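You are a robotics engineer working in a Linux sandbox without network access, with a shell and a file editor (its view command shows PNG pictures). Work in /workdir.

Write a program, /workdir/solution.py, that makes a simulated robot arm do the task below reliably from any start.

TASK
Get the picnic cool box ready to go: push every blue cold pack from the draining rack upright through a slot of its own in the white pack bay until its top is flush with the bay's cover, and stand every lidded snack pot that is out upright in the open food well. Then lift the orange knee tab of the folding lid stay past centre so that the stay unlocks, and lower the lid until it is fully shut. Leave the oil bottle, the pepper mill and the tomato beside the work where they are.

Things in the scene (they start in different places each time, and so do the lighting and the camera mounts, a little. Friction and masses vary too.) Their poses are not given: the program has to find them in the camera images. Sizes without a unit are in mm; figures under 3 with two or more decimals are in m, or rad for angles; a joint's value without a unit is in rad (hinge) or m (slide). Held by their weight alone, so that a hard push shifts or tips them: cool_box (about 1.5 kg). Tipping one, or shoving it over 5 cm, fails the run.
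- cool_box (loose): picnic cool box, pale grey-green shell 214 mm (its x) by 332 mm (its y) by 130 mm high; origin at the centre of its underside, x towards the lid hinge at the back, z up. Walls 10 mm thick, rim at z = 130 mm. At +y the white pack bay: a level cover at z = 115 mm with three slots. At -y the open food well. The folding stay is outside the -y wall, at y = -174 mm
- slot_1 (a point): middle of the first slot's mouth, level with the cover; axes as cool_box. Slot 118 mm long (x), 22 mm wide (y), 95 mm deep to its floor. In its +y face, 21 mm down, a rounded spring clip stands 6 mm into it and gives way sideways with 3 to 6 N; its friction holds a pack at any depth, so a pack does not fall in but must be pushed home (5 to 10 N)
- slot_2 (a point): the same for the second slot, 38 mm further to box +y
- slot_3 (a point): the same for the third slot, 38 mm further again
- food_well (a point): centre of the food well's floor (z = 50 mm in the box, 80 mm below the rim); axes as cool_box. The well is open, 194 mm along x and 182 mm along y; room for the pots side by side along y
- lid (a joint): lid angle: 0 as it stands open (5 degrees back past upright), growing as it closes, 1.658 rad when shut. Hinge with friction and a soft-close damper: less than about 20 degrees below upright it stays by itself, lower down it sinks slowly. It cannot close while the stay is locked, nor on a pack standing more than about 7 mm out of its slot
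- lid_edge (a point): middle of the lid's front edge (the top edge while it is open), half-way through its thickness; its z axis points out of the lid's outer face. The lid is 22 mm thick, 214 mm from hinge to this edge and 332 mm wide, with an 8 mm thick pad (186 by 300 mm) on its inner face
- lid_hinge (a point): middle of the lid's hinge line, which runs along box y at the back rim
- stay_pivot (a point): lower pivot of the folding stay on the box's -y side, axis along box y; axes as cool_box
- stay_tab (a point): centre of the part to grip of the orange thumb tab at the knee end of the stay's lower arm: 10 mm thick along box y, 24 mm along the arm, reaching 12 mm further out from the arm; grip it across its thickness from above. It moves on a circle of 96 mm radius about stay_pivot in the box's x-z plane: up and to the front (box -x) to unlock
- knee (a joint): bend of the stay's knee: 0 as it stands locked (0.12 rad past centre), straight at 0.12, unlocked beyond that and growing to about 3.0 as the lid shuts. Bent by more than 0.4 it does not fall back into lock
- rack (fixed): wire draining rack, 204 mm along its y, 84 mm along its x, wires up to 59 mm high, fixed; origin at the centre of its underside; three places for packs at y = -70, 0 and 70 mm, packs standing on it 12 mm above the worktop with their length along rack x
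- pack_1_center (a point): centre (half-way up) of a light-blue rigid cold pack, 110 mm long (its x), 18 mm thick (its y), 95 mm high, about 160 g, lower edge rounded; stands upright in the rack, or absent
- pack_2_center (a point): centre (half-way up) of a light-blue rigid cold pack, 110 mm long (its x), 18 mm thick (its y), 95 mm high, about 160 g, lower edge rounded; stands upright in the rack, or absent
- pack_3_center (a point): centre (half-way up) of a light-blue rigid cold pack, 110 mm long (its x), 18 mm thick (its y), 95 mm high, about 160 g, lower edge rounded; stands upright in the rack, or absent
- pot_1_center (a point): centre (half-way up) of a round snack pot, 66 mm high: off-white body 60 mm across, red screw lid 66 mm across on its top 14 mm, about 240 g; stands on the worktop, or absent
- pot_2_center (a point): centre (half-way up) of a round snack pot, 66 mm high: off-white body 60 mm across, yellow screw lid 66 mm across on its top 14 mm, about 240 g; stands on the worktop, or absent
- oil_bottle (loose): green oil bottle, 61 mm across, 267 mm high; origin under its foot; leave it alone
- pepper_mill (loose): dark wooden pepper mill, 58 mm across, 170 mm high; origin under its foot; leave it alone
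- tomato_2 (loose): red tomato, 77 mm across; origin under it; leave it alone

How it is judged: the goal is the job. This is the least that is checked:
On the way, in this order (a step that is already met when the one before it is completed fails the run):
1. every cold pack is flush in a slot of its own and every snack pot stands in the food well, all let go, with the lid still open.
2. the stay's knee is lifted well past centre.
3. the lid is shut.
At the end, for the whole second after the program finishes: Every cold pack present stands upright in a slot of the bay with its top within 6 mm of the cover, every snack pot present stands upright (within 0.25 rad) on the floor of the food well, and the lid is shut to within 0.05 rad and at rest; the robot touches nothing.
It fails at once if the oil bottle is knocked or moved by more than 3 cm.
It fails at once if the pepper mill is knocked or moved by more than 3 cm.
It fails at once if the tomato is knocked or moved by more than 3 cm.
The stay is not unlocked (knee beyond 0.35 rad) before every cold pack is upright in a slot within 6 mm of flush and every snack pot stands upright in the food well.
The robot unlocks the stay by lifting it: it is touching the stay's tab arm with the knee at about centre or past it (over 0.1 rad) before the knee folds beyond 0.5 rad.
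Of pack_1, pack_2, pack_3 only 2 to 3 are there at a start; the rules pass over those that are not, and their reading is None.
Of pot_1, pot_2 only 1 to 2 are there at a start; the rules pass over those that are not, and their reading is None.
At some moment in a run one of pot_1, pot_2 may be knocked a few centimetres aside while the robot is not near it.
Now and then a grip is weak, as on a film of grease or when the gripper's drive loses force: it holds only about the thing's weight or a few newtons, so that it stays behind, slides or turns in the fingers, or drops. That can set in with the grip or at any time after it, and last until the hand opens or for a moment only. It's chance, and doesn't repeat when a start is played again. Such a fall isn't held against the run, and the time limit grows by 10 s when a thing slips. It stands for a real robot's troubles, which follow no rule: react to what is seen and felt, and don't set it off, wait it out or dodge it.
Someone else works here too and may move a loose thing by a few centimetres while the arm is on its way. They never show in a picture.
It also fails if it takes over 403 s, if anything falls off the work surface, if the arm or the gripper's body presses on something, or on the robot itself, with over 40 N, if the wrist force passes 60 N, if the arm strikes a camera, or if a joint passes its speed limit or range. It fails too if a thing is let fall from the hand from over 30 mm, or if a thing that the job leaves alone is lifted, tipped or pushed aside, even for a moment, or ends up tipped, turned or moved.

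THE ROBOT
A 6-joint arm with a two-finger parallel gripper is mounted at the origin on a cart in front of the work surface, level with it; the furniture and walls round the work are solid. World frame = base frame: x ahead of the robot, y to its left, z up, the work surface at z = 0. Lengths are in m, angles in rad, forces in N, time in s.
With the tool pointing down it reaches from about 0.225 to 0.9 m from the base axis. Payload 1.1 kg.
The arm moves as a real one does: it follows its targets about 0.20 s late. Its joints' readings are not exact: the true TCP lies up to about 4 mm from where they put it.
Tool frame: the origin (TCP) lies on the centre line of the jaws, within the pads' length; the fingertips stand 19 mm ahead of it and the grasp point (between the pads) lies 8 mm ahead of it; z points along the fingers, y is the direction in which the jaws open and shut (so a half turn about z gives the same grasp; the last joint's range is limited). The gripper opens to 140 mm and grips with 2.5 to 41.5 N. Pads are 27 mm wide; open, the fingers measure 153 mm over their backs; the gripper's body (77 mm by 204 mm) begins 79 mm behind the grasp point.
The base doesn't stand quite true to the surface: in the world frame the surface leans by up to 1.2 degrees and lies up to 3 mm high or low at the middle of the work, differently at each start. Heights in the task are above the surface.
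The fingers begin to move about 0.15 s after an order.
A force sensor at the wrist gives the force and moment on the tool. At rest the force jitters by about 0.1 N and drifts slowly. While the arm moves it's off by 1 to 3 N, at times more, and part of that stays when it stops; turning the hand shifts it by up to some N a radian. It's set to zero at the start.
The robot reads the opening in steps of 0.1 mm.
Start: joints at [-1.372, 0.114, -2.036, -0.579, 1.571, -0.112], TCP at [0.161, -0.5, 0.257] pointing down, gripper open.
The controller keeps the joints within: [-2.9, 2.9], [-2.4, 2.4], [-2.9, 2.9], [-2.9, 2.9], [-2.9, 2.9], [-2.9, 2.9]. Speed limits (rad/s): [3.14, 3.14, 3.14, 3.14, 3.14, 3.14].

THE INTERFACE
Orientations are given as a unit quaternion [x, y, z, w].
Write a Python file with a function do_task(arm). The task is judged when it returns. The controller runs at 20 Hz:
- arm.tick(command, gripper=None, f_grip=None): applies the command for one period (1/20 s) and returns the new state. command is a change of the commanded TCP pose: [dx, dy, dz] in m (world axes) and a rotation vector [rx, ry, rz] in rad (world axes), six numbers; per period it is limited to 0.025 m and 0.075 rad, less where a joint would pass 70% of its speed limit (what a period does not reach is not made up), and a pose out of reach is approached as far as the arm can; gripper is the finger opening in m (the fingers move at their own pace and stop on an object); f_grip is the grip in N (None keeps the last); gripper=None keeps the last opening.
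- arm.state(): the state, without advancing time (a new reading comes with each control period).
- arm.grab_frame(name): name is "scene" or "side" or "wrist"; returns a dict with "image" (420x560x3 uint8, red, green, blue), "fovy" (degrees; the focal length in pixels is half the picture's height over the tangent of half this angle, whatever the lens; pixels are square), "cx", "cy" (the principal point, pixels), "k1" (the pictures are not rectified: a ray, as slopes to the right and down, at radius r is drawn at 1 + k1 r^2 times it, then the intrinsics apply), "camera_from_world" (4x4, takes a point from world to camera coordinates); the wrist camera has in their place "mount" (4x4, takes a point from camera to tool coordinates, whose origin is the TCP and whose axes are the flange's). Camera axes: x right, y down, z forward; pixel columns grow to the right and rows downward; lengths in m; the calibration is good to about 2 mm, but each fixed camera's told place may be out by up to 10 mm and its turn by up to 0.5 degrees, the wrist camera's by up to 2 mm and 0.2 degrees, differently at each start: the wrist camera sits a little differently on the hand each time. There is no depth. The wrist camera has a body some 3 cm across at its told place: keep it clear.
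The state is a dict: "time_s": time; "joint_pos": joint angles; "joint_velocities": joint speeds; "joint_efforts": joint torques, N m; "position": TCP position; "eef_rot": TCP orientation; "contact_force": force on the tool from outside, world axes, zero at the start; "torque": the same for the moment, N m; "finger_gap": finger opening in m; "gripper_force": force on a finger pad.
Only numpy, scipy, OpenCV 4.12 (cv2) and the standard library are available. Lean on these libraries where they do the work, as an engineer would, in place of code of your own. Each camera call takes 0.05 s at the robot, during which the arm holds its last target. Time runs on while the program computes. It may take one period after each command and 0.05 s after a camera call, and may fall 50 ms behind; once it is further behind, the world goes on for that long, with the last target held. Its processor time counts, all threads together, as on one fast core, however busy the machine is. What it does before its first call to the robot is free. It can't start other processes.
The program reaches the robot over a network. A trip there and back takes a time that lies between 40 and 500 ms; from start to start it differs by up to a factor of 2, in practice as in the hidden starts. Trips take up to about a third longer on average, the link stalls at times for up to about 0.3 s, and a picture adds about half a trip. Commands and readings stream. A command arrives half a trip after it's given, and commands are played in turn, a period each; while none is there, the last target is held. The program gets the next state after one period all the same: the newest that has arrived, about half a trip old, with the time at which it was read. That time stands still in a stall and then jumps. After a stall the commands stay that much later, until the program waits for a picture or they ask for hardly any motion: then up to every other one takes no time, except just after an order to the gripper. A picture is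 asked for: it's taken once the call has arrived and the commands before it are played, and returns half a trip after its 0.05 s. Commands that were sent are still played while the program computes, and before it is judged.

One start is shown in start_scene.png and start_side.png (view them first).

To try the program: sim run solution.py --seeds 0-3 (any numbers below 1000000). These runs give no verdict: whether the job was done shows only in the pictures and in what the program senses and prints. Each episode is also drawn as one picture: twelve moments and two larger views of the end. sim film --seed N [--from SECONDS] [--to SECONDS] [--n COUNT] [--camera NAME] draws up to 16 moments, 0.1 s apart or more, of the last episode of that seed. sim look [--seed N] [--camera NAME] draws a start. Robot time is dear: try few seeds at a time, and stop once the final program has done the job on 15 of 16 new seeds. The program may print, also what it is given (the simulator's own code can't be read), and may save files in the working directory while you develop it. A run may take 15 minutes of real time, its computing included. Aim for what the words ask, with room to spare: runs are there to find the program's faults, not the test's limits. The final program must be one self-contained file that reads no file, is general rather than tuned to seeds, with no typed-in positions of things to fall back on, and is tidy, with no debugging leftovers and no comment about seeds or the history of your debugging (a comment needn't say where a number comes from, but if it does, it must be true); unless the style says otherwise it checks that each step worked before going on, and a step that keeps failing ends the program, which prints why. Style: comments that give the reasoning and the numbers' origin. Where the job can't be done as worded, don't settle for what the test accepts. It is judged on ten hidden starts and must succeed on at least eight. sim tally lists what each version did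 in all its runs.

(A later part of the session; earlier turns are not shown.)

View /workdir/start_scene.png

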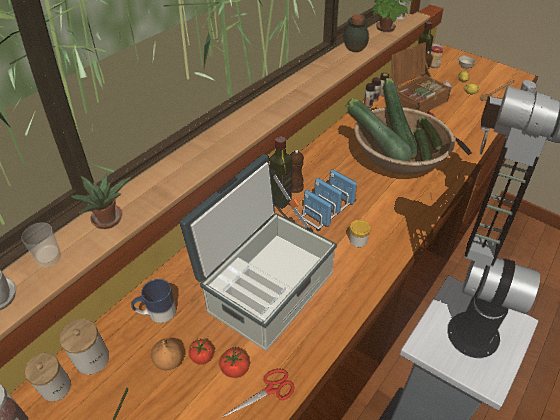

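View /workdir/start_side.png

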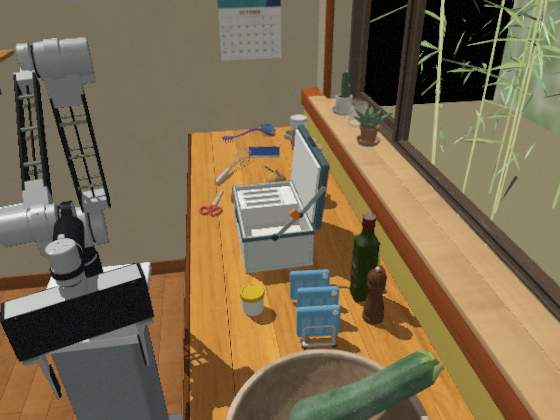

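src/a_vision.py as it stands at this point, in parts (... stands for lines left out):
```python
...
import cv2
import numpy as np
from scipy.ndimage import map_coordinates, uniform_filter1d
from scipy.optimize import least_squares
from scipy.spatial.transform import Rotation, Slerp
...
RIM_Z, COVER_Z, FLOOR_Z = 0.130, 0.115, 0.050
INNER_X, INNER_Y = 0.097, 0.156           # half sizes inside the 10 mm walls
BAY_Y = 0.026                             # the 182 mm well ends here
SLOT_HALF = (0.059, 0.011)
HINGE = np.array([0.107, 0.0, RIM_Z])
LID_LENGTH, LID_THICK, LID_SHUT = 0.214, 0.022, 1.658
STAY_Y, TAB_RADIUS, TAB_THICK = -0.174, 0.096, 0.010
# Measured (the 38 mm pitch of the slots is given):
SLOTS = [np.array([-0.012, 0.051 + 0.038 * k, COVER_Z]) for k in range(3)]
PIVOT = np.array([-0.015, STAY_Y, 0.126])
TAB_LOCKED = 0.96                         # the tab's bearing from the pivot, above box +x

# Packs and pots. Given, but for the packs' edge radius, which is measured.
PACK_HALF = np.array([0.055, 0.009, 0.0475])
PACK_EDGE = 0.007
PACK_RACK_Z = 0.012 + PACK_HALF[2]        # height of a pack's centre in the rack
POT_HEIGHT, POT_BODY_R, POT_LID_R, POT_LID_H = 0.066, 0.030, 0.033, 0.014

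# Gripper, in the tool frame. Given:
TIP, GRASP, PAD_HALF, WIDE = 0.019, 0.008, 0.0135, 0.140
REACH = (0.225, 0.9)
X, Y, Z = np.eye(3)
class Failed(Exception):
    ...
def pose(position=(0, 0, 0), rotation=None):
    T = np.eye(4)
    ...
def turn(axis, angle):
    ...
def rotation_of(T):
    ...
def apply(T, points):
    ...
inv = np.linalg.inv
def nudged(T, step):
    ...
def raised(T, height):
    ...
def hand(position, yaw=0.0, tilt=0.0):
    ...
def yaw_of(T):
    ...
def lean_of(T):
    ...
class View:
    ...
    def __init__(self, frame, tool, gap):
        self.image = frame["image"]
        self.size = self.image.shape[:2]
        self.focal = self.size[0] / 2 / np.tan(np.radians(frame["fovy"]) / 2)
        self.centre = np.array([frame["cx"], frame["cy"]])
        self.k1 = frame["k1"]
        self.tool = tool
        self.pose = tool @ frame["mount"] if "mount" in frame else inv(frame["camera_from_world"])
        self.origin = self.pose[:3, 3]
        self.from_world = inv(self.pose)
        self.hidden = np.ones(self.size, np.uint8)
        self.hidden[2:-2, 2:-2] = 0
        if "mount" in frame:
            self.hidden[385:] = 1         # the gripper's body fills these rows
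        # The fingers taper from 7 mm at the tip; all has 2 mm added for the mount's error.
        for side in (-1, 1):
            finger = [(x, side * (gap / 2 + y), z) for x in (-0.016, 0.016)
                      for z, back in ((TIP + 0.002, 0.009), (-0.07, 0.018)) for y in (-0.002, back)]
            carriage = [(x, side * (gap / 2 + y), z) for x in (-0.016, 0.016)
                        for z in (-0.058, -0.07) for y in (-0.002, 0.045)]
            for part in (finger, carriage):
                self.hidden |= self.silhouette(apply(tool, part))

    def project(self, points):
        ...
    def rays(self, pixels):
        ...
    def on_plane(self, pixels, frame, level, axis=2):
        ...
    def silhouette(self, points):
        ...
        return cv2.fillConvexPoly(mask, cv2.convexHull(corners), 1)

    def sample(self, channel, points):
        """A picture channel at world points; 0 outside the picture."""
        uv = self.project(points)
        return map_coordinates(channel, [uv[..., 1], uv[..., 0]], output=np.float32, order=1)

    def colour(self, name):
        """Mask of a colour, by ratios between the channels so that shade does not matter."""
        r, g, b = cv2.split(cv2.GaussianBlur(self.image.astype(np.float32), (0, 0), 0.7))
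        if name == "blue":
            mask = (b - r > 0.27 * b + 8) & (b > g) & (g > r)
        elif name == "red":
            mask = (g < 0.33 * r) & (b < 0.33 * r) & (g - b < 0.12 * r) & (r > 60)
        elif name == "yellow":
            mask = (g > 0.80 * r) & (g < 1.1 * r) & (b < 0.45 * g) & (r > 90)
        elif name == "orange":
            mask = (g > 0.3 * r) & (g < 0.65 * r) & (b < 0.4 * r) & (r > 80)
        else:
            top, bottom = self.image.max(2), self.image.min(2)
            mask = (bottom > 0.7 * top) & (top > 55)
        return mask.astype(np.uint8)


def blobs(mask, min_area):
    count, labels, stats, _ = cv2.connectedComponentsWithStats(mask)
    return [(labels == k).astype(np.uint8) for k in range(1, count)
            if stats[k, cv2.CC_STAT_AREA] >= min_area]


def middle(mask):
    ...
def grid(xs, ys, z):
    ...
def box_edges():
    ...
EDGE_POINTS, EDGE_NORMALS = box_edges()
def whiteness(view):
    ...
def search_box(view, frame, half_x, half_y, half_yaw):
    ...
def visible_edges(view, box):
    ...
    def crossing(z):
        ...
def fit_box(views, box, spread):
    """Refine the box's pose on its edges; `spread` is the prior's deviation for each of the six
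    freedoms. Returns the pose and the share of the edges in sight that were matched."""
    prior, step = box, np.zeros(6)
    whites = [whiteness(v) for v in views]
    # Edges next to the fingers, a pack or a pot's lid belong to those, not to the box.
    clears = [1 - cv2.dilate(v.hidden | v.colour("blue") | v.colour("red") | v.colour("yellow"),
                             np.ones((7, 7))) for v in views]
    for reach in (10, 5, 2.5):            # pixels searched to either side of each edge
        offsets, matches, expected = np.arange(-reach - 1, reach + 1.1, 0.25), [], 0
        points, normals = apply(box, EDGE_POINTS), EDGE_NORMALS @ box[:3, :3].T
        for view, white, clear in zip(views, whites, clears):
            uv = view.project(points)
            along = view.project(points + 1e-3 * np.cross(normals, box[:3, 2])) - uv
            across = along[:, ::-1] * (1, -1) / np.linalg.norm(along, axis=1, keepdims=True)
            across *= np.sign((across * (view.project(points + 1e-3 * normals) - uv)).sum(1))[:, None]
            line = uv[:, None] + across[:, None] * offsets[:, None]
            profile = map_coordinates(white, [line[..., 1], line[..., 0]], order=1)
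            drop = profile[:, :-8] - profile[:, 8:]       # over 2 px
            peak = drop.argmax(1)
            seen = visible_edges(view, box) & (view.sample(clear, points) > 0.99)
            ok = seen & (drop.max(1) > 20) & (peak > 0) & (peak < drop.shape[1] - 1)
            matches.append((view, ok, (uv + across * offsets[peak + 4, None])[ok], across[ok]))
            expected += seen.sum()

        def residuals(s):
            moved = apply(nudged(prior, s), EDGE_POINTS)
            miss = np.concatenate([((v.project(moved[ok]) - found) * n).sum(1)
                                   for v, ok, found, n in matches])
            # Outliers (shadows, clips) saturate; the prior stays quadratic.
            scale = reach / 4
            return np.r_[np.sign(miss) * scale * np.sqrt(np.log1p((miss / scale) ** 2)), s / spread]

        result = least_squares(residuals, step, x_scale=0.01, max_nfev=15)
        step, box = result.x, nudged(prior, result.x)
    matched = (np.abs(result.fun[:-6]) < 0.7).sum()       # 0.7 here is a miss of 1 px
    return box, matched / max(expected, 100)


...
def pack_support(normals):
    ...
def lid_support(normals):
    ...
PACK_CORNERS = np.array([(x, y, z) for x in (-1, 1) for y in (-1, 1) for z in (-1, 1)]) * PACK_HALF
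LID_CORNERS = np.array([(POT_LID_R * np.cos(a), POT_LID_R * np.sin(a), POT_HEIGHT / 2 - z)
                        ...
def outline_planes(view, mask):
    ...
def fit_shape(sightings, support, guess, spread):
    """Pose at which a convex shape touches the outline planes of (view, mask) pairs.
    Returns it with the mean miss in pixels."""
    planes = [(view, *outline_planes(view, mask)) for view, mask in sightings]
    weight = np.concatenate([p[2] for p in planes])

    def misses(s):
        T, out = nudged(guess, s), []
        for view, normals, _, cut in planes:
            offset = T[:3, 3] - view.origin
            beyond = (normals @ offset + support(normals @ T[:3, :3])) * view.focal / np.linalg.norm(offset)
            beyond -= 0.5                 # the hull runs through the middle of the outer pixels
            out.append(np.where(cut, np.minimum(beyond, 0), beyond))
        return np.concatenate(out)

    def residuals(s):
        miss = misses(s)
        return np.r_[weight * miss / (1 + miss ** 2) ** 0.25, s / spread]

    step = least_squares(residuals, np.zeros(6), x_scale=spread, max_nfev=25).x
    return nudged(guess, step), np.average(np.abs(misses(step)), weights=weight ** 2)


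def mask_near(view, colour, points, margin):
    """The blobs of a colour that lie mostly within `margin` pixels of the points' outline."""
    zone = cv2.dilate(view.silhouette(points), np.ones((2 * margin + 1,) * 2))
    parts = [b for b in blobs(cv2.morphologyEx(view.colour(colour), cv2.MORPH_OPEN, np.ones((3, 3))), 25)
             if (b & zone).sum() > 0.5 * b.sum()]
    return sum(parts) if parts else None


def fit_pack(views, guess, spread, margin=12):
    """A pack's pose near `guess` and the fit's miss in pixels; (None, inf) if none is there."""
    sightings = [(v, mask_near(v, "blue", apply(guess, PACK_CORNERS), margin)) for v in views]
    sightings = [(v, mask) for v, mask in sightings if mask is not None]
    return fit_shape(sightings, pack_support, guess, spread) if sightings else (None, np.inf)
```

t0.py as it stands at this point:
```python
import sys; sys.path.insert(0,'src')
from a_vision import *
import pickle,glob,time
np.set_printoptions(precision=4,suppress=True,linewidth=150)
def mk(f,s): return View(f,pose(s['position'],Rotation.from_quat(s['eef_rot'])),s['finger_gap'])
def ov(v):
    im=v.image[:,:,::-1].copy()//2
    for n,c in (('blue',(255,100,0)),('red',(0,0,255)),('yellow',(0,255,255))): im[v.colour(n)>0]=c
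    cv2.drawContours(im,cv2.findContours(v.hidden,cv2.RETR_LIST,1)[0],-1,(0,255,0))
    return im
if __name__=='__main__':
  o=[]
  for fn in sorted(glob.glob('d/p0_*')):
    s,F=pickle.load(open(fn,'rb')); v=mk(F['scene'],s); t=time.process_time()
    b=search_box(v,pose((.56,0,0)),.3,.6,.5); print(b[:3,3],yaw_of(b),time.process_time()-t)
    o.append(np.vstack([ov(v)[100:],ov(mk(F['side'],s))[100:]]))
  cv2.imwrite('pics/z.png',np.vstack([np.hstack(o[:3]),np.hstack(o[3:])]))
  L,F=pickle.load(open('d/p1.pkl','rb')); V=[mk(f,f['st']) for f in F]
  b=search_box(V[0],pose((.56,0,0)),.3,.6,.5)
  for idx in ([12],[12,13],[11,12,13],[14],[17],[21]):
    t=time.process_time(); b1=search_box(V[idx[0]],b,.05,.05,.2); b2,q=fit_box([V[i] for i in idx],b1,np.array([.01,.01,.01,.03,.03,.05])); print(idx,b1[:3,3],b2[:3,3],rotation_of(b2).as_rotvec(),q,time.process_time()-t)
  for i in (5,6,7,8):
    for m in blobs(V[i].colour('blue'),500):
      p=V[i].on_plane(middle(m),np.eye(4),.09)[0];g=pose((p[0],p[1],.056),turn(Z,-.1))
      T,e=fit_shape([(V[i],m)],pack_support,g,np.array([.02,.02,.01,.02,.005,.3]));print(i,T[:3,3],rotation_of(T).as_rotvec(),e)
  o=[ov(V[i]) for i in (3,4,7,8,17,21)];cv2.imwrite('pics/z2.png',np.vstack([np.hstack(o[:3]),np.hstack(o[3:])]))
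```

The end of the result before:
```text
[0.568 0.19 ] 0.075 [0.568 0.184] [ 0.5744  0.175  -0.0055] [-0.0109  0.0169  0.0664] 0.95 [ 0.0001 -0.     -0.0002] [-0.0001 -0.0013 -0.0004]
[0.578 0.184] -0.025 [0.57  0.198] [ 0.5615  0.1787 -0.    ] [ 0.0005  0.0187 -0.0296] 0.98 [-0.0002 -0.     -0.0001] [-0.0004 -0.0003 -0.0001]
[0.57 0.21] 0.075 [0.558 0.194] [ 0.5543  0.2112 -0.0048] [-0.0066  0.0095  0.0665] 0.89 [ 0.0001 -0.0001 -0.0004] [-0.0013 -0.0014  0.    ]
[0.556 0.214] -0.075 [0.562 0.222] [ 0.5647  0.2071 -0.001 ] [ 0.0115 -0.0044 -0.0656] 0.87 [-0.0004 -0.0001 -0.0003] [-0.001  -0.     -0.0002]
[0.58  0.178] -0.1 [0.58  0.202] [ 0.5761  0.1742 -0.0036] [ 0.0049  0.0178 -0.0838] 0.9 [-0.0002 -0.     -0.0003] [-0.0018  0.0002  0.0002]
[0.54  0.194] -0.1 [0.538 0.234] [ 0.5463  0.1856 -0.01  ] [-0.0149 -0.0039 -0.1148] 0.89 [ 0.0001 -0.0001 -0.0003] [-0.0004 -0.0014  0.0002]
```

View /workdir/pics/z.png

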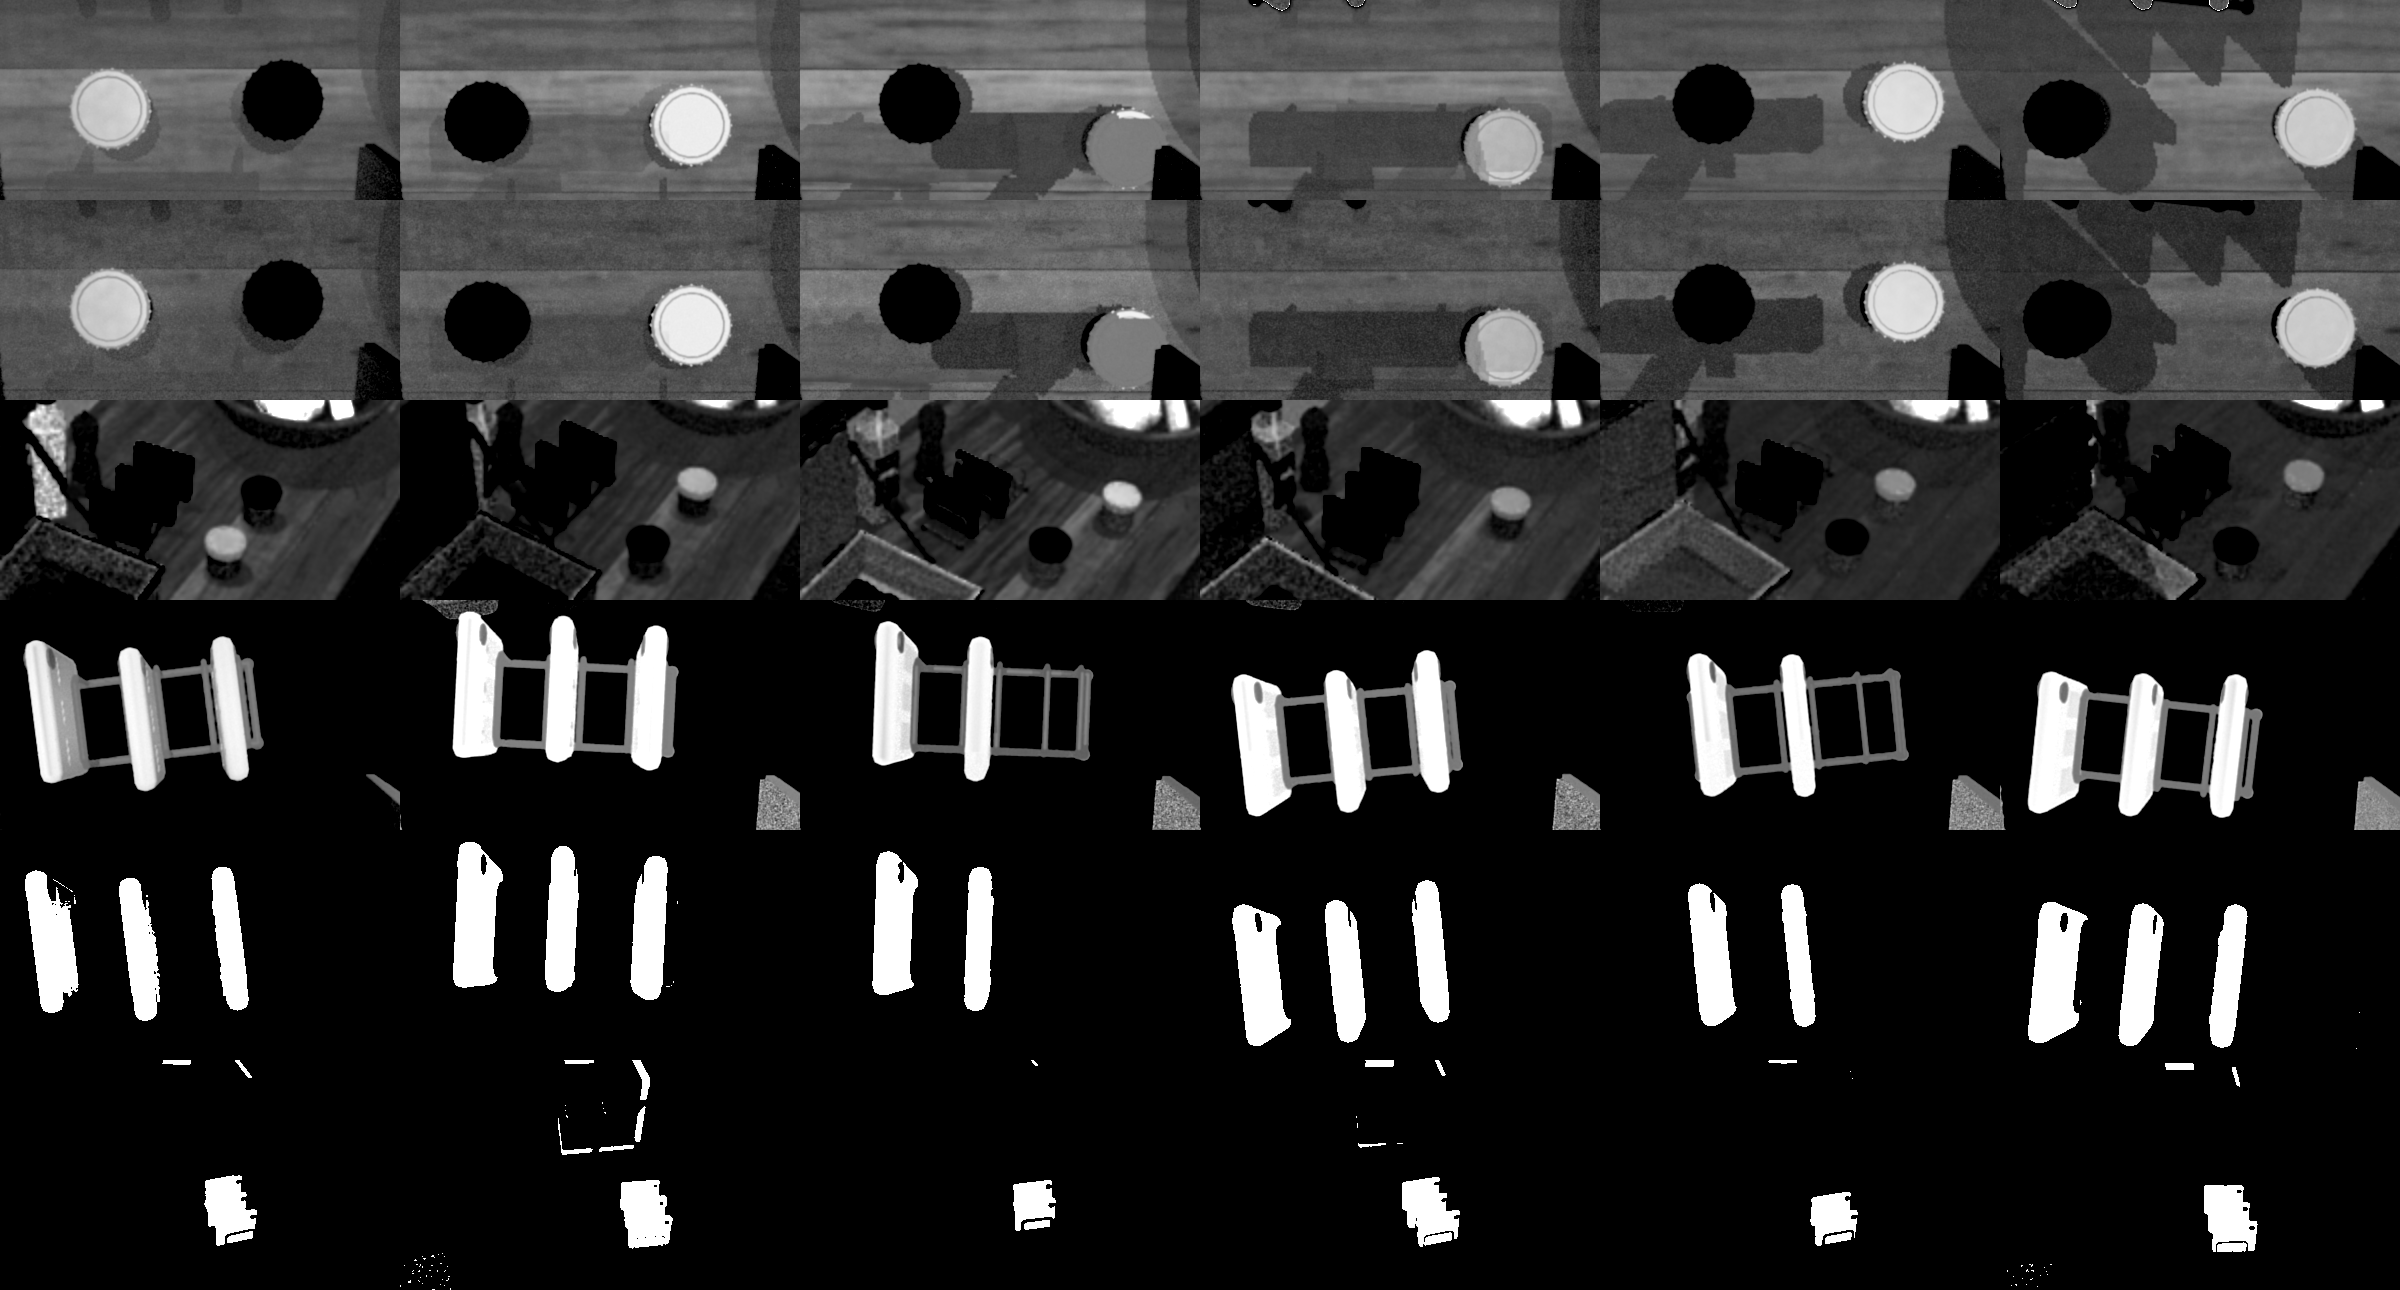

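```bash
cd /workdir; python3 - <<'E'
import re
s=open('src/a_vision.py').read()
a=s.index('    def colour(self, name):'); b=s.index('def blobs(')
s=s[:a]+'''    def channels(self):
        return cv2.split(cv2.GaussianBlur(self.image.astype(np.float32), (0, 0), 0.7))

    def blue(self):
        """Mask of the packs' blue, by ratios so that shade does not matter. The box's teal trim
        is greener; only where blue saturates does a pack look as green."""
        r, g, b = self.channels()
        mask = (b - r > 0.15 * b + 6) & ((b - g > 0.27 * (b - r)) | (b > 200))
        return cv2.morphologyEx(mask.astype(np.uint8), cv2.MORPH_OPEN, np.ones((3, 3)))

    def lid_tint(self, colour):
        """How red or yellow each pixel is: about 0.8 on such a lid, 0.4 to 0.6 on wood, 0 on grey."""
        r, g, b = self.channels()
        return (r - g if colour == "red" else np.minimum(g, 2 * r - g) - b) / (r + 10)

    def greyness(self):
        """Near 1 on white and grey, under 0.5 on wood and on coloured things."""
        channels = np.array(self.channels())
        return channels.min(0) / (channels.max(0) + 10)


'''+s[b:]
s=s.replace('''v.hidden | v.colour("blue") | v.colour("red") | v.colour("yellow"),
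                             np.ones((7, 7))) for v in views]''','''v.hidden | (v.greyness() < 0.45) & (v.image.max(2) > 90), np.ones((7, 7)))
              for v in views]''')
s=s.replace('''            carriage = [(x, side * (gap / 2 + y), z) for x in (-0.016, 0.016)
                        for z in (-0.058, -0.07) for y in (-0.002, 0.045)]''','''            carriage = [(x, side * (gap / 2 + y), z) for x in (-0.016, 0.016)
                        for z in (-0.066, -0.07) for y in (-0.002, 0.04)]''').replace("(-0.07, 0.018))","(-0.07, 0.015))")
s=s.replace('''blobs(cv2.morphologyEx(view.colour(colour), cv2.MORPH_OPEN, np.ones((3, 3))), 25)
             if''','blobs(view.blue(), 25) if').replace('mask_near(view, colour, points','blue_near(view, points').replace('mask_near(v, "blue", ','blue_near(v, ').replace("The blobs of a colour that","The blue blobs that")
s+='''

# ---- Finding pots: the round edge of the lid ----

def find_lid(view, colour, frame, half_x, half_y):
    """Best place for an upright pot on the x-y plane of `frame`, within a range round its origin.
    Bright wood is as yellow as a shaded lid, so no threshold will do: the picture is rectified onto
    the lid's plane and searched for a ring where the tint steps down outwards.
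    Returns the pot's foot in `frame` and the share of the ring that shows such a step."""
    cell = max(0.001, 0.7 * np.linalg.norm(view.origin - frame[:3, 3]) / view.focal)
    half = int(POT_LID_R / cell) + 4
    nx, ny = round(half_x / cell), round(half_y / cell)
    xs, ys = np.arange(-nx - half, nx + half + 1) * cell, np.arange(-ny - half, ny + half + 1) * cell
    points = apply(frame, grid(xs, ys, POT_HEIGHT - 0.004))
    tint = cv2.GaussianBlur(view.sample(view.lid_tint(colour), points), (0, 0), 1.0)
    slopes = np.gradient(tint)[::-1]
    strength = np.hypot(*slopes) + 0.012
    dx, dy = np.meshgrid(*[np.arange(-half, half + 1, dtype=np.float32)] * 2)
    radius = np.hypot(dx, dy) + 1e-6
    ring = np.exp(-0.5 * (radius - POT_LID_R / cell) ** 2)
    score = -sum(cv2.matchTemplate(slope / strength, (ring * d / radius / ring.sum()).astype(np.float32), cv2.TM_CCORR)
                 for slope, d in zip(slopes, (dx, dy)))
    # The disc inside must have the colour too: this rules out shadows and the other pot.
    disc = (radius < 0.8 * POT_LID_R / cell).astype(np.float32)
    filled = cv2.matchTemplate((tint > 0.55).astype(np.float32), disc / disc.sum(), cv2.TM_CCORR)
    _, top, _, (col, row) = cv2.minMaxLoc(score * filled ** 2)
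    return np.array([(col - nx) * cell, (row - ny) * cell, 0.0]), top
'''
open('src/a_vision.py','w').write(s)
E
sed -i 's/for n,c in .*/im[v.blue()>0]=(255,100,0)/' t0.py
cat > t2.py <<'E'
from t0 import *
import a_vision as A
for fn in sorted(glob.glob('d/p[02]_*')):
    L,F=pickle.load(open(fn,'rb'))
    V=[mk(f,f['st']) for f in F] if 'p2' in fn else [mk(F[n],L) for n in('scene','side')]
    for c in('red','yellow'):
        print(c,*['%s %.2f |'%(np.round(p[:2]+(.56,0),3),q) for p,q in [find_lid(v,c,pose((.56,0,0)),.33,.6) for v in V[:3]]])
L,F=pickle.load(open('d/p1.pkl','rb')); V=[mk(f,f['st']) for f in F]
G=[pose((.637,-.143,.056),turn(Z,-.1)),pose((.625,-.213,.056),turn(Z,-.1))]
S=[[ (V[i],outline_planes(V[i],m)) for i in (5,6,7,8,11,18) for m in [blue_near(V[i],apply(g,PACK_CORNERS),12)] if m is not None] for g in G]
def res(x):
    o=[]
    for k in (0,1):
        T=nudged(G[k],x[6*k:6*k+6])
        for v,(n,w,cut) in S[k]:
            off=T[:3,3]-v.origin; b=(n@off+np.abs(n@T[:3,:3])@(x[12:15]-x[15])+x[15])*v.focal/np.linalg.norm(off)-x[16]
            o.append(w*np.where(cut,np.minimum(b,0),b))
    return np.concatenate(o)
r=least_squares(res,np.r_[np.zeros(12),PACK_HALF,.007,.5],loss='soft_l1',f_scale=.5,x_scale=[.01]*16+[1]);print(r.x,np.abs(r.fun).mean())
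o=[ov(V[i]) for i in (5,12,7,8,17,21)];cv2.imwrite('pics/z2.png',np.vstack([np.hstack(o[:3]),np.hstack(o[3:])]))
E
python3 t2.py
```

View /workdir/pics/z2.png

```text
red [ 0.468 -0.279] 0.81 | [ 0.467 -0.301] 0.85 |
yellow [ 0.23 -0.6 ] 0.00 | [0.812 0.017] 0.00 |
red [ 0.439 -0.287] 0.82 | [ 0.439 -0.311] 0.85 |
yellow [ 0.229 -0.601] 0.00 | [ 0.448 -0.186] 0.73 |
red [ 0.434 -0.303] 0.80 | [ 0.446 -0.316] 0.85 |
yellow [ 0.231 -0.599] 0.00 | [ 0.442 -0.171] 0.70 |
red [ 0.444 -0.291] 0.83 | [ 0.461 -0.326] 0.84 |
yellow [ 0.23  -0.601] 0.00 | [ 0.446 -0.148] 0.69 |
red [ 0.433 -0.326] 0.81 | [ 0.428 -0.319] 0.85 |
yellow [ 0.229 -0.6  ] 0.00 | [ 0.45  -0.125] 0.73 |
red [ 0.444 -0.136] 0.87 | [ 0.431 -0.14 ] 0.83 |
yellow [ 0.435 -0.307] 0.77 | [ 0.422 -0.311] 0.79 |
red [ 0.461 -0.285] 0.81 | [ 0.458 -0.289] 0.84 | [ 0.463 -0.3  ] 0.86 |
yellow [ 0.229 -0.6  ] 0.00 | [ 0.449 -0.145] 0.73 | [ 0.456 -0.156] 0.81 |
red [ 0.462 -0.133] 0.83 | [ 0.455 -0.124] 0.84 | [ 0.445 -0.135] 0.89 |
yellow [ 0.229 -0.6  ] 0.00 | [ 0.453 -0.292] 0.77 | [ 0.442 -0.307] 0.85 |
red [ 0.476 -0.171] 0.82 | [ 0.463 -0.175] 0.82 | [ 0.459 -0.163] 0.86 |
yellow [ 0.44  -0.351] 0.72 | [ 0.427 -0.346] 0.79 | [ 0.422 -0.336] 0.46 |
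red [0.536 0.507] 0.19 | [0.435 0.411] 0.02 | [ 0.23 -0.6 ] -0.00 |
yellow [ 0.23  -0.599] 0.00 | [ 0.42 -0.32] 0.75 | [ 0.423 -0.318] 0.79 |
red [ 0.461 -0.15 ] 0.81 | [ 0.23 -0.6 ] -0.00 | [ 0.459 -0.158] 0.86 |
yellow [ 0.23  -0.599] 0.00 | [ 0.23 -0.6 ] 0.00 | [ 0.461 -0.317] 0.83 |
red [ 0.445 -0.109] 0.82 | [ 0.45  -0.108] 0.69 | [ 0.447 -0.116] 0.86 |
yellow [ 0.229 -0.599] 0.00 | [ 0.446 -0.321] 0.69 | [ 0.44  -0.328] 0.83 |
[ 0.0015 -0.004   0.0173 -0.0451  0.0128 -0.0018 -0.0027  0.0005  0.0169  0.0824  0.0777  0.003   0.0542  0.009   0.0338  0.008   1.5118] 1.826070714711617
```

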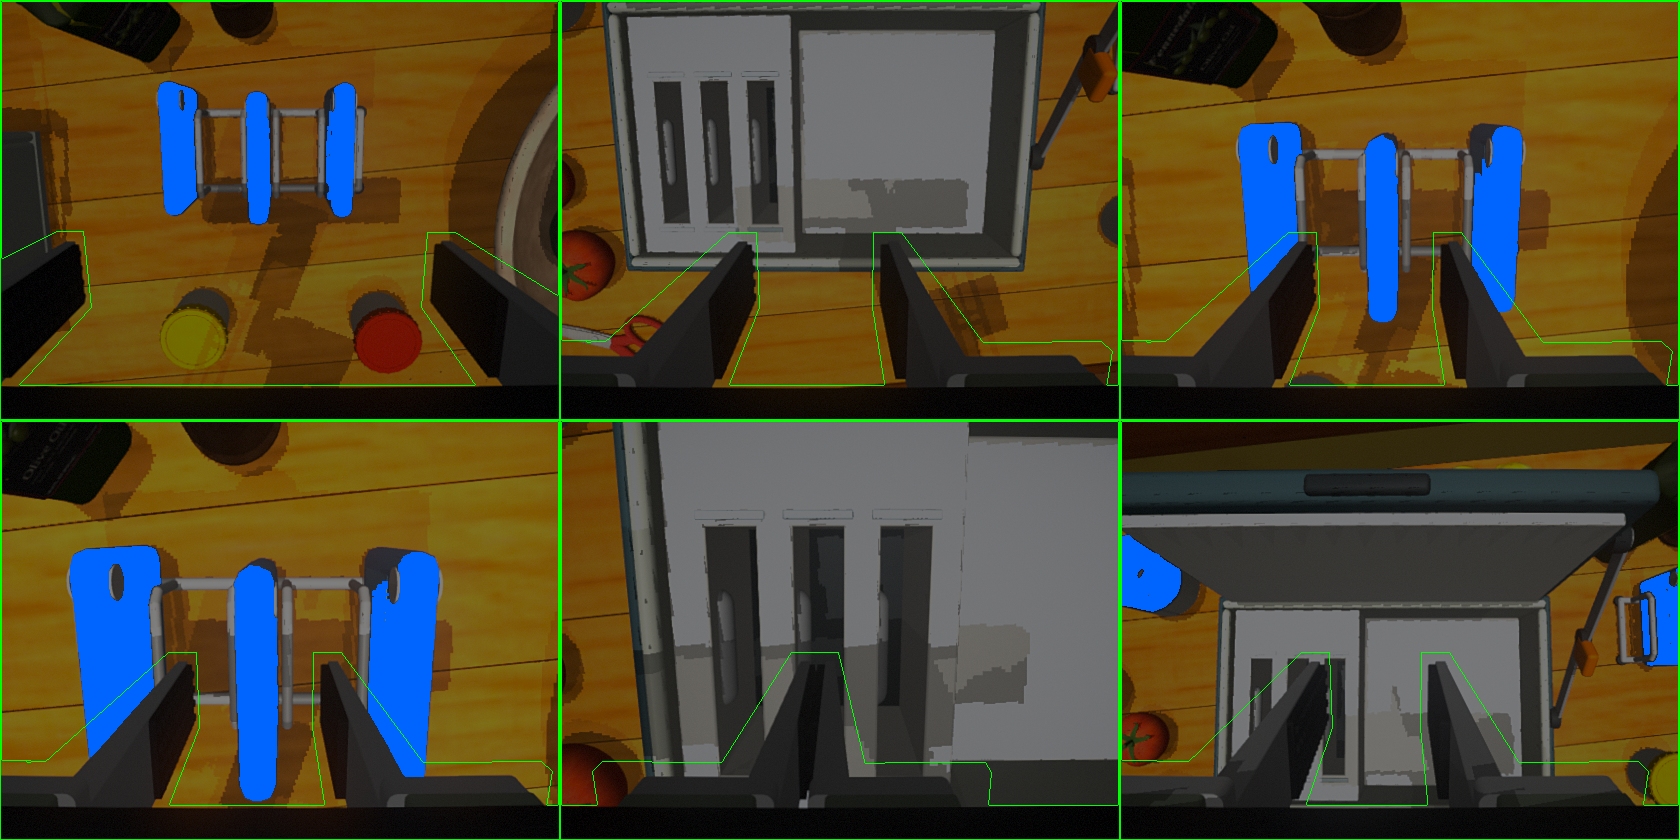

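```bash
cd /workdir; python3 - <<'E'
s=open('src/a_vision.py').read()
a=s.index('    def lid_tint('); b=s.index('    def greyness')
s=s[:a]+'''    def lid_tint(self, colour):
        """Nearness of each pixel's hue to red or yellow: about 0.5 on wood, 0 on grey."""
        r, g, b = self.channels()
        vivid = np.clip((r - b) / (0.5 * r + 10), 0, 1)
        return vivid * (r - g if colour == "red" else np.minimum(g, 2 * r - g) - b) / (np.abs(r - b) + 5)

'''+s[b:]
s=s.replace("(tint > 0.55)","(tint > LID_TINT[colour])").replace("# ---- Finding pots: the round edge of the lid ----\n",'''# ---- Finding pots: the round edge of the lid ----

LID_TINT = {"red": 0.72, "yellow": 0.58}      # just under the dullest tint seen on each lid

''')
s=s.replace("PACK_EDGE = 0.007","PACK_EDGE = 0.008")
s=s.replace('''        T, out = nudged(guess, s), []''','''        T, out = nudged(guess, s[:6]), []''')
s=s.replace('''            beyond -= 0.5                 # the hull runs through the middle of the outer pixels
''','''            beyond -= 1 + s[6]
''')
s=s.replace('''    step = least_squares(residuals, np.zeros(6), x_scale=spread, max_nfev=25).x
    return nudged(guess, step),''','''    step = least_squares(residuals, np.zeros(7), x_scale=spread, max_nfev=25).x
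    return nudged(guess, step[:6]),''')
s=s.replace('''    weight = np.concatenate([p[2] for p in planes])
''','''    weight = np.concatenate([p[2] for p in planes])
    # A seventh unknown: the mask stops about 1 px short of the outline, depending on the background.
    spread = np.r_[spread, 0.5]
''')
open('src/a_vision.py','w').write(s)
E
python3 t2.py | head -24
cat > src/b_robot.py <<'E'


# ---- Moving the arm ----

PERIOD = 0.05


class Robot:
    """Smooth moves to absolute tool poses on top of the arm's incremental commands."""

    def __init__(self, arm):
        self.arm = arm
        self.state = arm.state()
        self.target = self.tool
        self.opening = WIDE

    @property
    def tool(self):
        return pose(self.state["position"], Rotation.from_quat(self.state["eef_rot"]))

    @property
    def gap(self):
        return self.state["finger_gap"]

    @property
    def force(self):
        return self.state["contact_force"]

    def step(self, target, **gripper):
        spin = (rotation_of(target) * rotation_of(self.target).inv()).as_rotvec()
        self.state = self.arm.tick(np.r_[target[:3, 3] - self.target[:3, 3], spin], **gripper)
        self.target = target

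    def hold(self, seconds):
        for _ in range(round(seconds / PERIOD)):
            self.step(self.target)

    def move(self, *poses, speed=0.3, stop=None):
        """Go through the poses with rounded corners. Returns False as soon as `stop()` is true."""
        way = [self.target, *poses]
        # 1 rad/s of the tool keeps each joint well under the 2.2 rad/s where commands are clipped.
        spans = [max(np.linalg.norm((b - a)[:3, 3]) / speed, (rotation_of(b) * rotation_of(a).inv()).magnitude(), 1e-3)
                 for a, b in zip(way, way[1:])]
        knots = np.r_[0, np.cumsum(spans)]
        # Two running means over the path round off its start, corners and end.
        window = 5 if speed > 0.06 else 1
        times = np.clip(np.arange(-window, knots[-1] / PERIOD + window) * PERIOD, 0, knots[-1])
        path = np.array([np.interp(times, knots, c) for c in np.array(way)[:, :3, 3].T] + [times])
        for _ in range(2):
            path = uniform_filter1d(path, window, mode="nearest")
        spins = Slerp(knots, Rotation.from_matrix(np.array(way)[:, :3, :3]))(np.clip(path[3], 0, knots[-1]))
        for position, spin in list(zip(path[:3].T, spins))[2:]:
            self.step(pose(position, spin))
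            if stop and stop():
                return False
        return True

    def look(self, camera="wrist"):
        """Come to rest and take a picture. It is taken only after all commands have been played,
        so this is also the way to get a reading that is known to be up to date."""
        self.hold(0.35)                   # the arm's 0.2 s lag and the tail of its response
        for _ in range(4):
            frame = self.arm.grab_frame(camera)
            self.state = self.arm.state()
            if np.abs(self.state["joint_velocities"]).max() < 0.012:
                break
        return View(frame, self.tool, self.gap)

    def snap(self, camera):
        """A further picture while at rest."""
        return View(self.arm.grab_frame(camera), self.tool, self.gap)

    def resync(self):
        """At rest and free of contact the arm is on its target; drop any error in our copy of it."""
        self.target = self.tool

    def order(self, opening, force=None):
        self.opening = opening
        self.step(self.target, gripper=opening, f_grip=force)

    def fingers(self, opening, force=None):
        """Move the fingers and wait until they have arrived or stopped on something."""
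        self.order(opening, force)
        self.await_fingers()

    def await_fingers(self):
        first, since, last = self.gap, self.state["time_s"], self.gap
        for _ in range(100):
            if abs(self.gap - self.opening) < 0.001:
                return
            self.step(self.target)
            if abs(self.gap - last) > 0.0003:
                since, last = self.state["time_s"], self.gap
            # Judged by the readings' own clock, which stands still when the link stalls.
            if self.state["time_s"] - since > (0.25 if abs(self.gap - first) > 0.002 else 1.2):
                return
E
cat > dev.py <<'E'


# ---------- development logging ----------
import pickle, time, traceback
class _Rec:
    def __init__(s,arm): s.a=arm; s.log=[]; s.fr=[]
    def state(s): return s.a.state()
    def tick(s,c,**k):
        st=s.a.tick(c,**k); s.log.append((np.array(c),k,st)); return st
    def grab_frame(s,n):
        f=s.a.grab_frame(n); g=dict(f); g['name']=n; g['st']=s.a.state(); s.fr.append(g); return f
_R=[None]
def dbg(*a):
    r=_R[0]; print('   [%.1f f%d]'%(r.a.state()['time_s'],len(r.fr)-1),*[np.round(x,4) if isinstance(x,(np.ndarray,float,np.floating)) else x for x in a])
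def pr(T): return np.r_[T[:3,3]*1e3,rotation_of(T).as_rotvec()*1e3].round(1)
np.set_printoptions(suppress=True,linewidth=200)
_do=do_task
def do_task(arm):
    r=_R[0]=_Rec(arm); tag='%d'%(time.time_ns()//1000%10**10)
    try: _do(r)
    except Exception: print(traceback.format_exc())
    print('log',tag)
    pickle.dump((r.log,r.fr),open('/workdir/d/r_%s.pkl'%tag,'wb'))
E
cat > src/c_task.py <<'E'


# ---- The job ----

LEAN = 0.2            # leaning the hand back keeps its camera off the bottle and the lid, and looking down
ACROSS = np.pi / 2    # yaw with the jaws along box x and the camera towards +y
TRAVEL_Z = 0.27       # the fingertips pass 30 mm over the tab
TRAVEL_X = -0.04      # the hand's body, 109 mm to a corner, stays 35 mm off the lid at any yaw
PACK_DEPTH = 0.035    # fingertips below a pack's top: 13 mm over the rack's wires
POT_DEPTH = 0.035
CARRY_GRIP = 25.0


class Job:
    def __init__(self, arm):
        self.robot = Robot(arm)
        self.box = None
        self.mount = None

    def at(self, position, yaw=0.0, tilt=0.0):
        return self.box @ hand(position, yaw, tilt)

    def in_box(self, T):
        return inv(self.box) @ T

    def overhead(self, point, height, yaw=0.0):
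        """Tool pose that puts the camera at `height` straight above a point of the box's frame."""
        offset = hand((0, 0, 0), yaw, LEAN)[:3, :3] @ self.mount[:3, 3]
        return self.at(np.r_[point[:2], height] - offset, yaw, LEAN)

    def travel(self, goal):
        robot, here, there = self.robot, self.in_box(self.robot.target), self.in_box(goal)
        way = []
        if np.linalg.norm((here - there)[:2, 3]) > 0.1:
            for T in (here, there):
                up = T.copy(); up[2, 3] = max(T[2, 3], TRAVEL_Z)
                out = up.copy(); out[0, 3] = min(T[0, 3], TRAVEL_X)
                way += [up, out] if T is here else [out, up]
        robot.move(*[self.box @ T for T in way], goal)

    def survey(self):
        robot = self.robot
        fixed = [robot.snap("scene"), robot.snap("side")]
        wrist = robot.snap("wrist")
        self.mount = inv(wrist.tool) @ wrist.pose
        area, half = pose((np.mean(REACH), 0, 0)), (np.ptp(REACH) / 2, 0.6)
        self.box = search_box(fixed[0], area, *half, 0.5)
        robot.move(raised(robot.target, 0.07), self.at((-0.12, -0.25, 0.34), 0, LEAN), self.overhead((0, -0.02), 0.49))
        views = [robot.look()]
        robot.resync()
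        self.box, q = fit_box(views, search_box(views[0], self.box, 0.05, 0.05, 0.15), np.array([.01, .01, .01, .03, .03, .05]))
        dbg('box', pr(self.box), q)
        self.pots = {}
        for colour in LID_TINT:
            found = [find_lid(v, colour, area, *half) for v in fixed]
            dbg(colour, found)
            foot, score = max(found, key=lambda f: f[1])
            if score > 0.5:
                self.pots[colour] = apply(inv(self.box) @ area, foot)
        points = apply(area, grid(np.arange(-half[0], half[0], 0.004), np.arange(-half[1], half[1], 0.004), 0.08))
        both = np.all([v.sample(v.blue(), points) > 0.5 for v in fixed], axis=0).astype(np.uint8)
        both = cv2.morphologyEx(both, cv2.MORPH_CLOSE, np.ones((15, 15)))
        self.rack = apply(inv(self.box), points[max(blobs(both, 1), key=np.sum) > 0].mean(0))
        dbg('rack', self.rack)

    def track_box(self, view):
        spread = np.array([.01, .01, .001, .002, .002, .05])
        box, q = fit_box([view], self.box, spread)
        if q < 0.7:
            box, q = fit_box([view], search_box(view, self.box, 0.06, 0.06, 0.2), spread)
        dbg('track', pr(inv(self.box) @ box), q)
        self.box = box

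    def rack_packs(self, view):
        packs = []
        for mask in blobs(view.blue(), 600):
            top = view.on_plane(cv2.findNonZero(mask), self.box, 0.1)
            centre, axes = cv2.PCACompute(top[:, :2], None)
            yaw = np.arctan(axes[0, 1] / axes[0, 0])
            guess = self.box @ pose((*centre[0], PACK_RACK_Z), turn(Z, yaw))
            packs.append(fit_shape([(view, mask)], pack_support, guess, np.array([.02, .02, .001, .003, .003, .2])))
            dbg('pack', pr(self.in_box(packs[-1][0])), packs[-1][1])
        return sorted((p for p, _ in packs), key=lambda p: -self.in_box(p)[1, 3])

    def stow_pack(self, pack, slot):
        robot = self.robot
        local = self.in_box(pack)
        robot.order(0.044)
        self.travel(self.overhead(local[:3, 3], 0.33, yaw_of(local)))
        robot.await_fingers()
        pack, miss = fit_pack([robot.look()], pack, np.array([.02, .02, .001, .003, .003, .2]))
        dbg('fine', pr(self.in_box(pack)), miss)
        grip = hand((0, 0, PACK_HALF[2] - PACK_DEPTH + TIP), 0, LEAN)
        robot.move(raised(pack @ grip, PACK_DEPTH + 0.015), pack @ grip, speed=0.12)
        robot.hold(0.2)
        robot.fingers(0, CARRY_GRIP)
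        dbg('gap', robot.gap, robot.force, robot.state['gripper_force'])
        robot.move(raised(robot.target, 0.015), speed=0.05)
        view = robot.look()
        held, miss = fit_pack([view], view.tool @ inv(grip), np.array([.01, .003, .001, .002, .003, .01]))
        dbg('held', pr(grip @ inv(view.tool) @ held), miss, robot.force)
        hover = pose(slot + Z * (PACK_HALF[2] + 0.010))
        self.travel(self.box @ hover @ grip)
        view = robot.look()
        side = robot.snap("side")
        self.track_box(view)
        held, miss = fit_pack([view], view.tool @ inv(grip), np.array([.01, .003, .001, .002, .003, .01]))
        off = grip @ inv(view.tool) @ held
        dbg('held', pr(off), miss, robot.force)
        grip = pose(-off[:3, 3] * (1, 1, 0)) @ grip
        robot.move(self.box @ hover @ grip, speed=0.03)
        robot.look()
        f0 = robot.force
        stop = lambda: np.linalg.norm(robot.force - f0) > 15
        ok = robot.move(raised(robot.target, -0.018), speed=0.012, stop=stop)
        robot.look(); dbg('entry', ok, robot.force - f0)
        if not ok: raise Failed('entry')
        ok = robot.move(self.box @ pose(slot + Z * (PACK_HALF[2] - 0.052)) @ grip, speed=0.03, stop=stop)
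        robot.look(); dbg('in', ok, robot.force - f0)
        robot.fingers(0.030)
        robot.move(raised(robot.target, 0.05), self.overhead(slot, 0.39), speed=0.15)
        view = robot.look()
        seat, miss = fit_pack([view], self.box @ pose(slot + Z * (PACK_HALF[2] - 0.052)), np.array([.003, .002, .03, .02, .02, .02]))
        dbg('seat', pr(pose(-slot) @ self.in_box(seat)), miss)
        robot.order(0)
        robot.move(self.at(slot + Z * (TIP + 0.052)), speed=0.15)
        robot.await_fingers()
        robot.look(); f0 = robot.force
        ok = robot.move(self.at(slot + Z * (TIP + 0.005)), speed=0.03, stop=stop)
        for k in range(10):
            robot.look(); dbg('press', ok, pr(self.in_box(robot.tool))[2] - 134, pr(self.in_box(robot.target))[2] - 134, robot.force - f0)
            if np.linalg.norm(robot.force - f0) > 20: break
            robot.move(raised(robot.target, -0.001), speed=0.02)
        robot.move(raised(robot.target, 0.05))
        robot.look()

    def run(self):
        self.survey()
        self.travel(self.overhead(self.rack, 0.44))
        packs = self.rack_packs(self.robot.look())
        for pack, slot in zip(packs, SLOTS):
            self.stow_pack(pack, slot)


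def do_task(arm):
    try:
        Job(arm).run()
    except Failed as why:
        print("Stopped:", why)
E
cat > mk.sh <<'E'
cat src/a_vision.py src/b_robot.py src/c_task.py dev.py > devsol.py
E
sh mk.sh; sim run devsol.py --seeds 4
```

```text
red [ 0.468 -0.279] 0.81 | [ 0.467 -0.301] 0.85 |
yellow [0.885 0.288] 0.39 | [ 0.871 -0.581] 0.50 |
red [ 0.439 -0.287] 0.83 | [ 0.439 -0.311] 0.86 |
yellow [ 0.446 -0.162] 0.73 | [ 0.448 -0.186] 0.71 |
red [ 0.434 -0.303] 0.82 | [ 0.446 -0.316] 0.85 |
yellow [ 0.434 -0.166] 0.75 | [ 0.444 -0.166] 0.69 |
red [ 0.444 -0.291] 0.83 | [ 0.461 -0.326] 0.86 |
yellow [ 0.431 -0.12 ] 0.73 | [ 0.446 -0.142] 0.69 |
red [ 0.433 -0.329] 0.82 | [ 0.428 -0.319] 0.85 |
yellow [ 0.456 -0.135] 0.78 | [ 0.45  -0.123] 0.73 |
red [ 0.444 -0.136] 0.88 | [ 0.431 -0.142] 0.82 |
yellow [ 0.435 -0.309] 0.85 | [ 0.422 -0.309] 0.82 |
red [ 0.461 -0.285] 0.82 | [ 0.458 -0.292] 0.84 | [ 0.463 -0.3  ] 0.85 |
yellow [ 0.454 -0.146] 0.79 | [ 0.451 -0.143] 0.74 | [ 0.456 -0.156] 0.77 |
red [ 0.462 -0.133] 0.85 | [ 0.455 -0.124] 0.83 | [ 0.445 -0.135] 0.88 |
yellow [ 0.462 -0.309] 0.81 | [ 0.453 -0.292] 0.77 | [ 0.442 -0.307] 0.82 |
red [ 0.476 -0.171] 0.83 | [ 0.463 -0.175] 0.82 | [ 0.459 -0.163] 0.87 |
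yellow [ 0.44  -0.353] 0.85 | [ 0.427 -0.344] 0.81 | [ 0.422 -0.336] 0.43 |
red [0.536 0.507] 0.27 | [0.333 0.352] 0.17 | [ 0.23 -0.6 ] 0.00 |
yellow [ 0.411 -0.302] 0.76 | [ 0.42  -0.318] 0.74 | [ 0.423 -0.317] 0.77 |
red [ 0.461 -0.15 ] 0.83 | [0.45 0.44] 0.38 | [ 0.459 -0.158] 0.87 |
yellow [ 0.463 -0.313] 0.74 | [ 0.462 -0.301] 0.73 | [ 0.461 -0.317] 0.81 |
red [ 0.445 -0.109] 0.83 | [ 0.452 -0.11 ] 0.77 | [ 0.447 -0.117] 0.87 |
yellow [ 0.438 -0.324] 0.65 | [ 0.446 -0.323] 0.73 | [ 0.44  -0.328] 0.79 |
seed 4: ran (19.25 s, 1.1 s of it while the program computed)
  peaks (forces smoothed over 0.04 s; joint_speed as a share of its limit): {'wrist_N': 1.27, 'joint_speed': 0.25}
  printed:
       [5.9 f3] box [ 577.2  189.    -3.9   -8.8   19.8 -100.1] 0.9803
       [6.0 f3] red [(array([-0.12888585, -0.32888112,  0.        ]), 0.817852795124054), (array([-0.13602002, -0.31879692,  0.        ]), 0.8529389500617981)]
       [6.0 f3] yellow [(array([-0.10666415, -0.13555235,  0.        ]), 0.783413290977478), (array([-0.11264158, -0.12326814,  0.        ]), 0.7277677059173584)]
       [6.0 f3] rack [ 0.0848 -0.3979  0.0817]
       [8.8 f4] pack [  92.5 -326.9   59.6    2.4    0.2   -7.2] 0.4138
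       [8.8 f4] pack [  90.1 -469.8   59.3   -2.8    0.9   -3. ] 1.8323
       [8.8 f4] pack [  84.5 -397.7   59.3   -0.     0.     8.3] 0.2385
       [10.5 f5] fine [  92.  -327.1   59.2    2.4    0.3   -2.2] 0.2791
       [12.7 f5] gap 0.018 [0.7261 0.1926 0.4982] 5.4644
       [13.7 f6] held [-1.3 -1.6 -0.4  0.   0.2 -1. ] 0.2149 [ 0.5535  0.5754 -0.4463]
       [17.9 f8] track [-0.8 -0.9 -1.   2.7  0.2  1.2] 0.9663
    Traceback (most recent call last):
      File "/workdir/devsol.py", line 649, in do_task
        try: _do(r)
             ~~~^^^
      File "/workdir/devsol.py", line 627, in do_task
        Job(arm).run()
        ~~~~~~~~~~~~^^
      File "/workdir/devsol.py", line 622, in run
        self.stow_pack(pack, slot)
        ~~~~~~~~~~~~~~^^^^^^^^^^^^
      File "/workdir/devsol.py", line 588, in stow_pack
        off = grip @ inv(view.tool) @ held
              ~~~~~~~~~~~~~~~~~~~~~~^~~~~~
    ValueError: matmul: Input operand 1 does not have enough dimensions (has 0, gufunc core with signature (n?,k),(k,m?)->(n?,m?) requires 1)
    
    log 431171920
seed 4 drawn, picture: /workdir/pics/film_14_4.png
1 run
```

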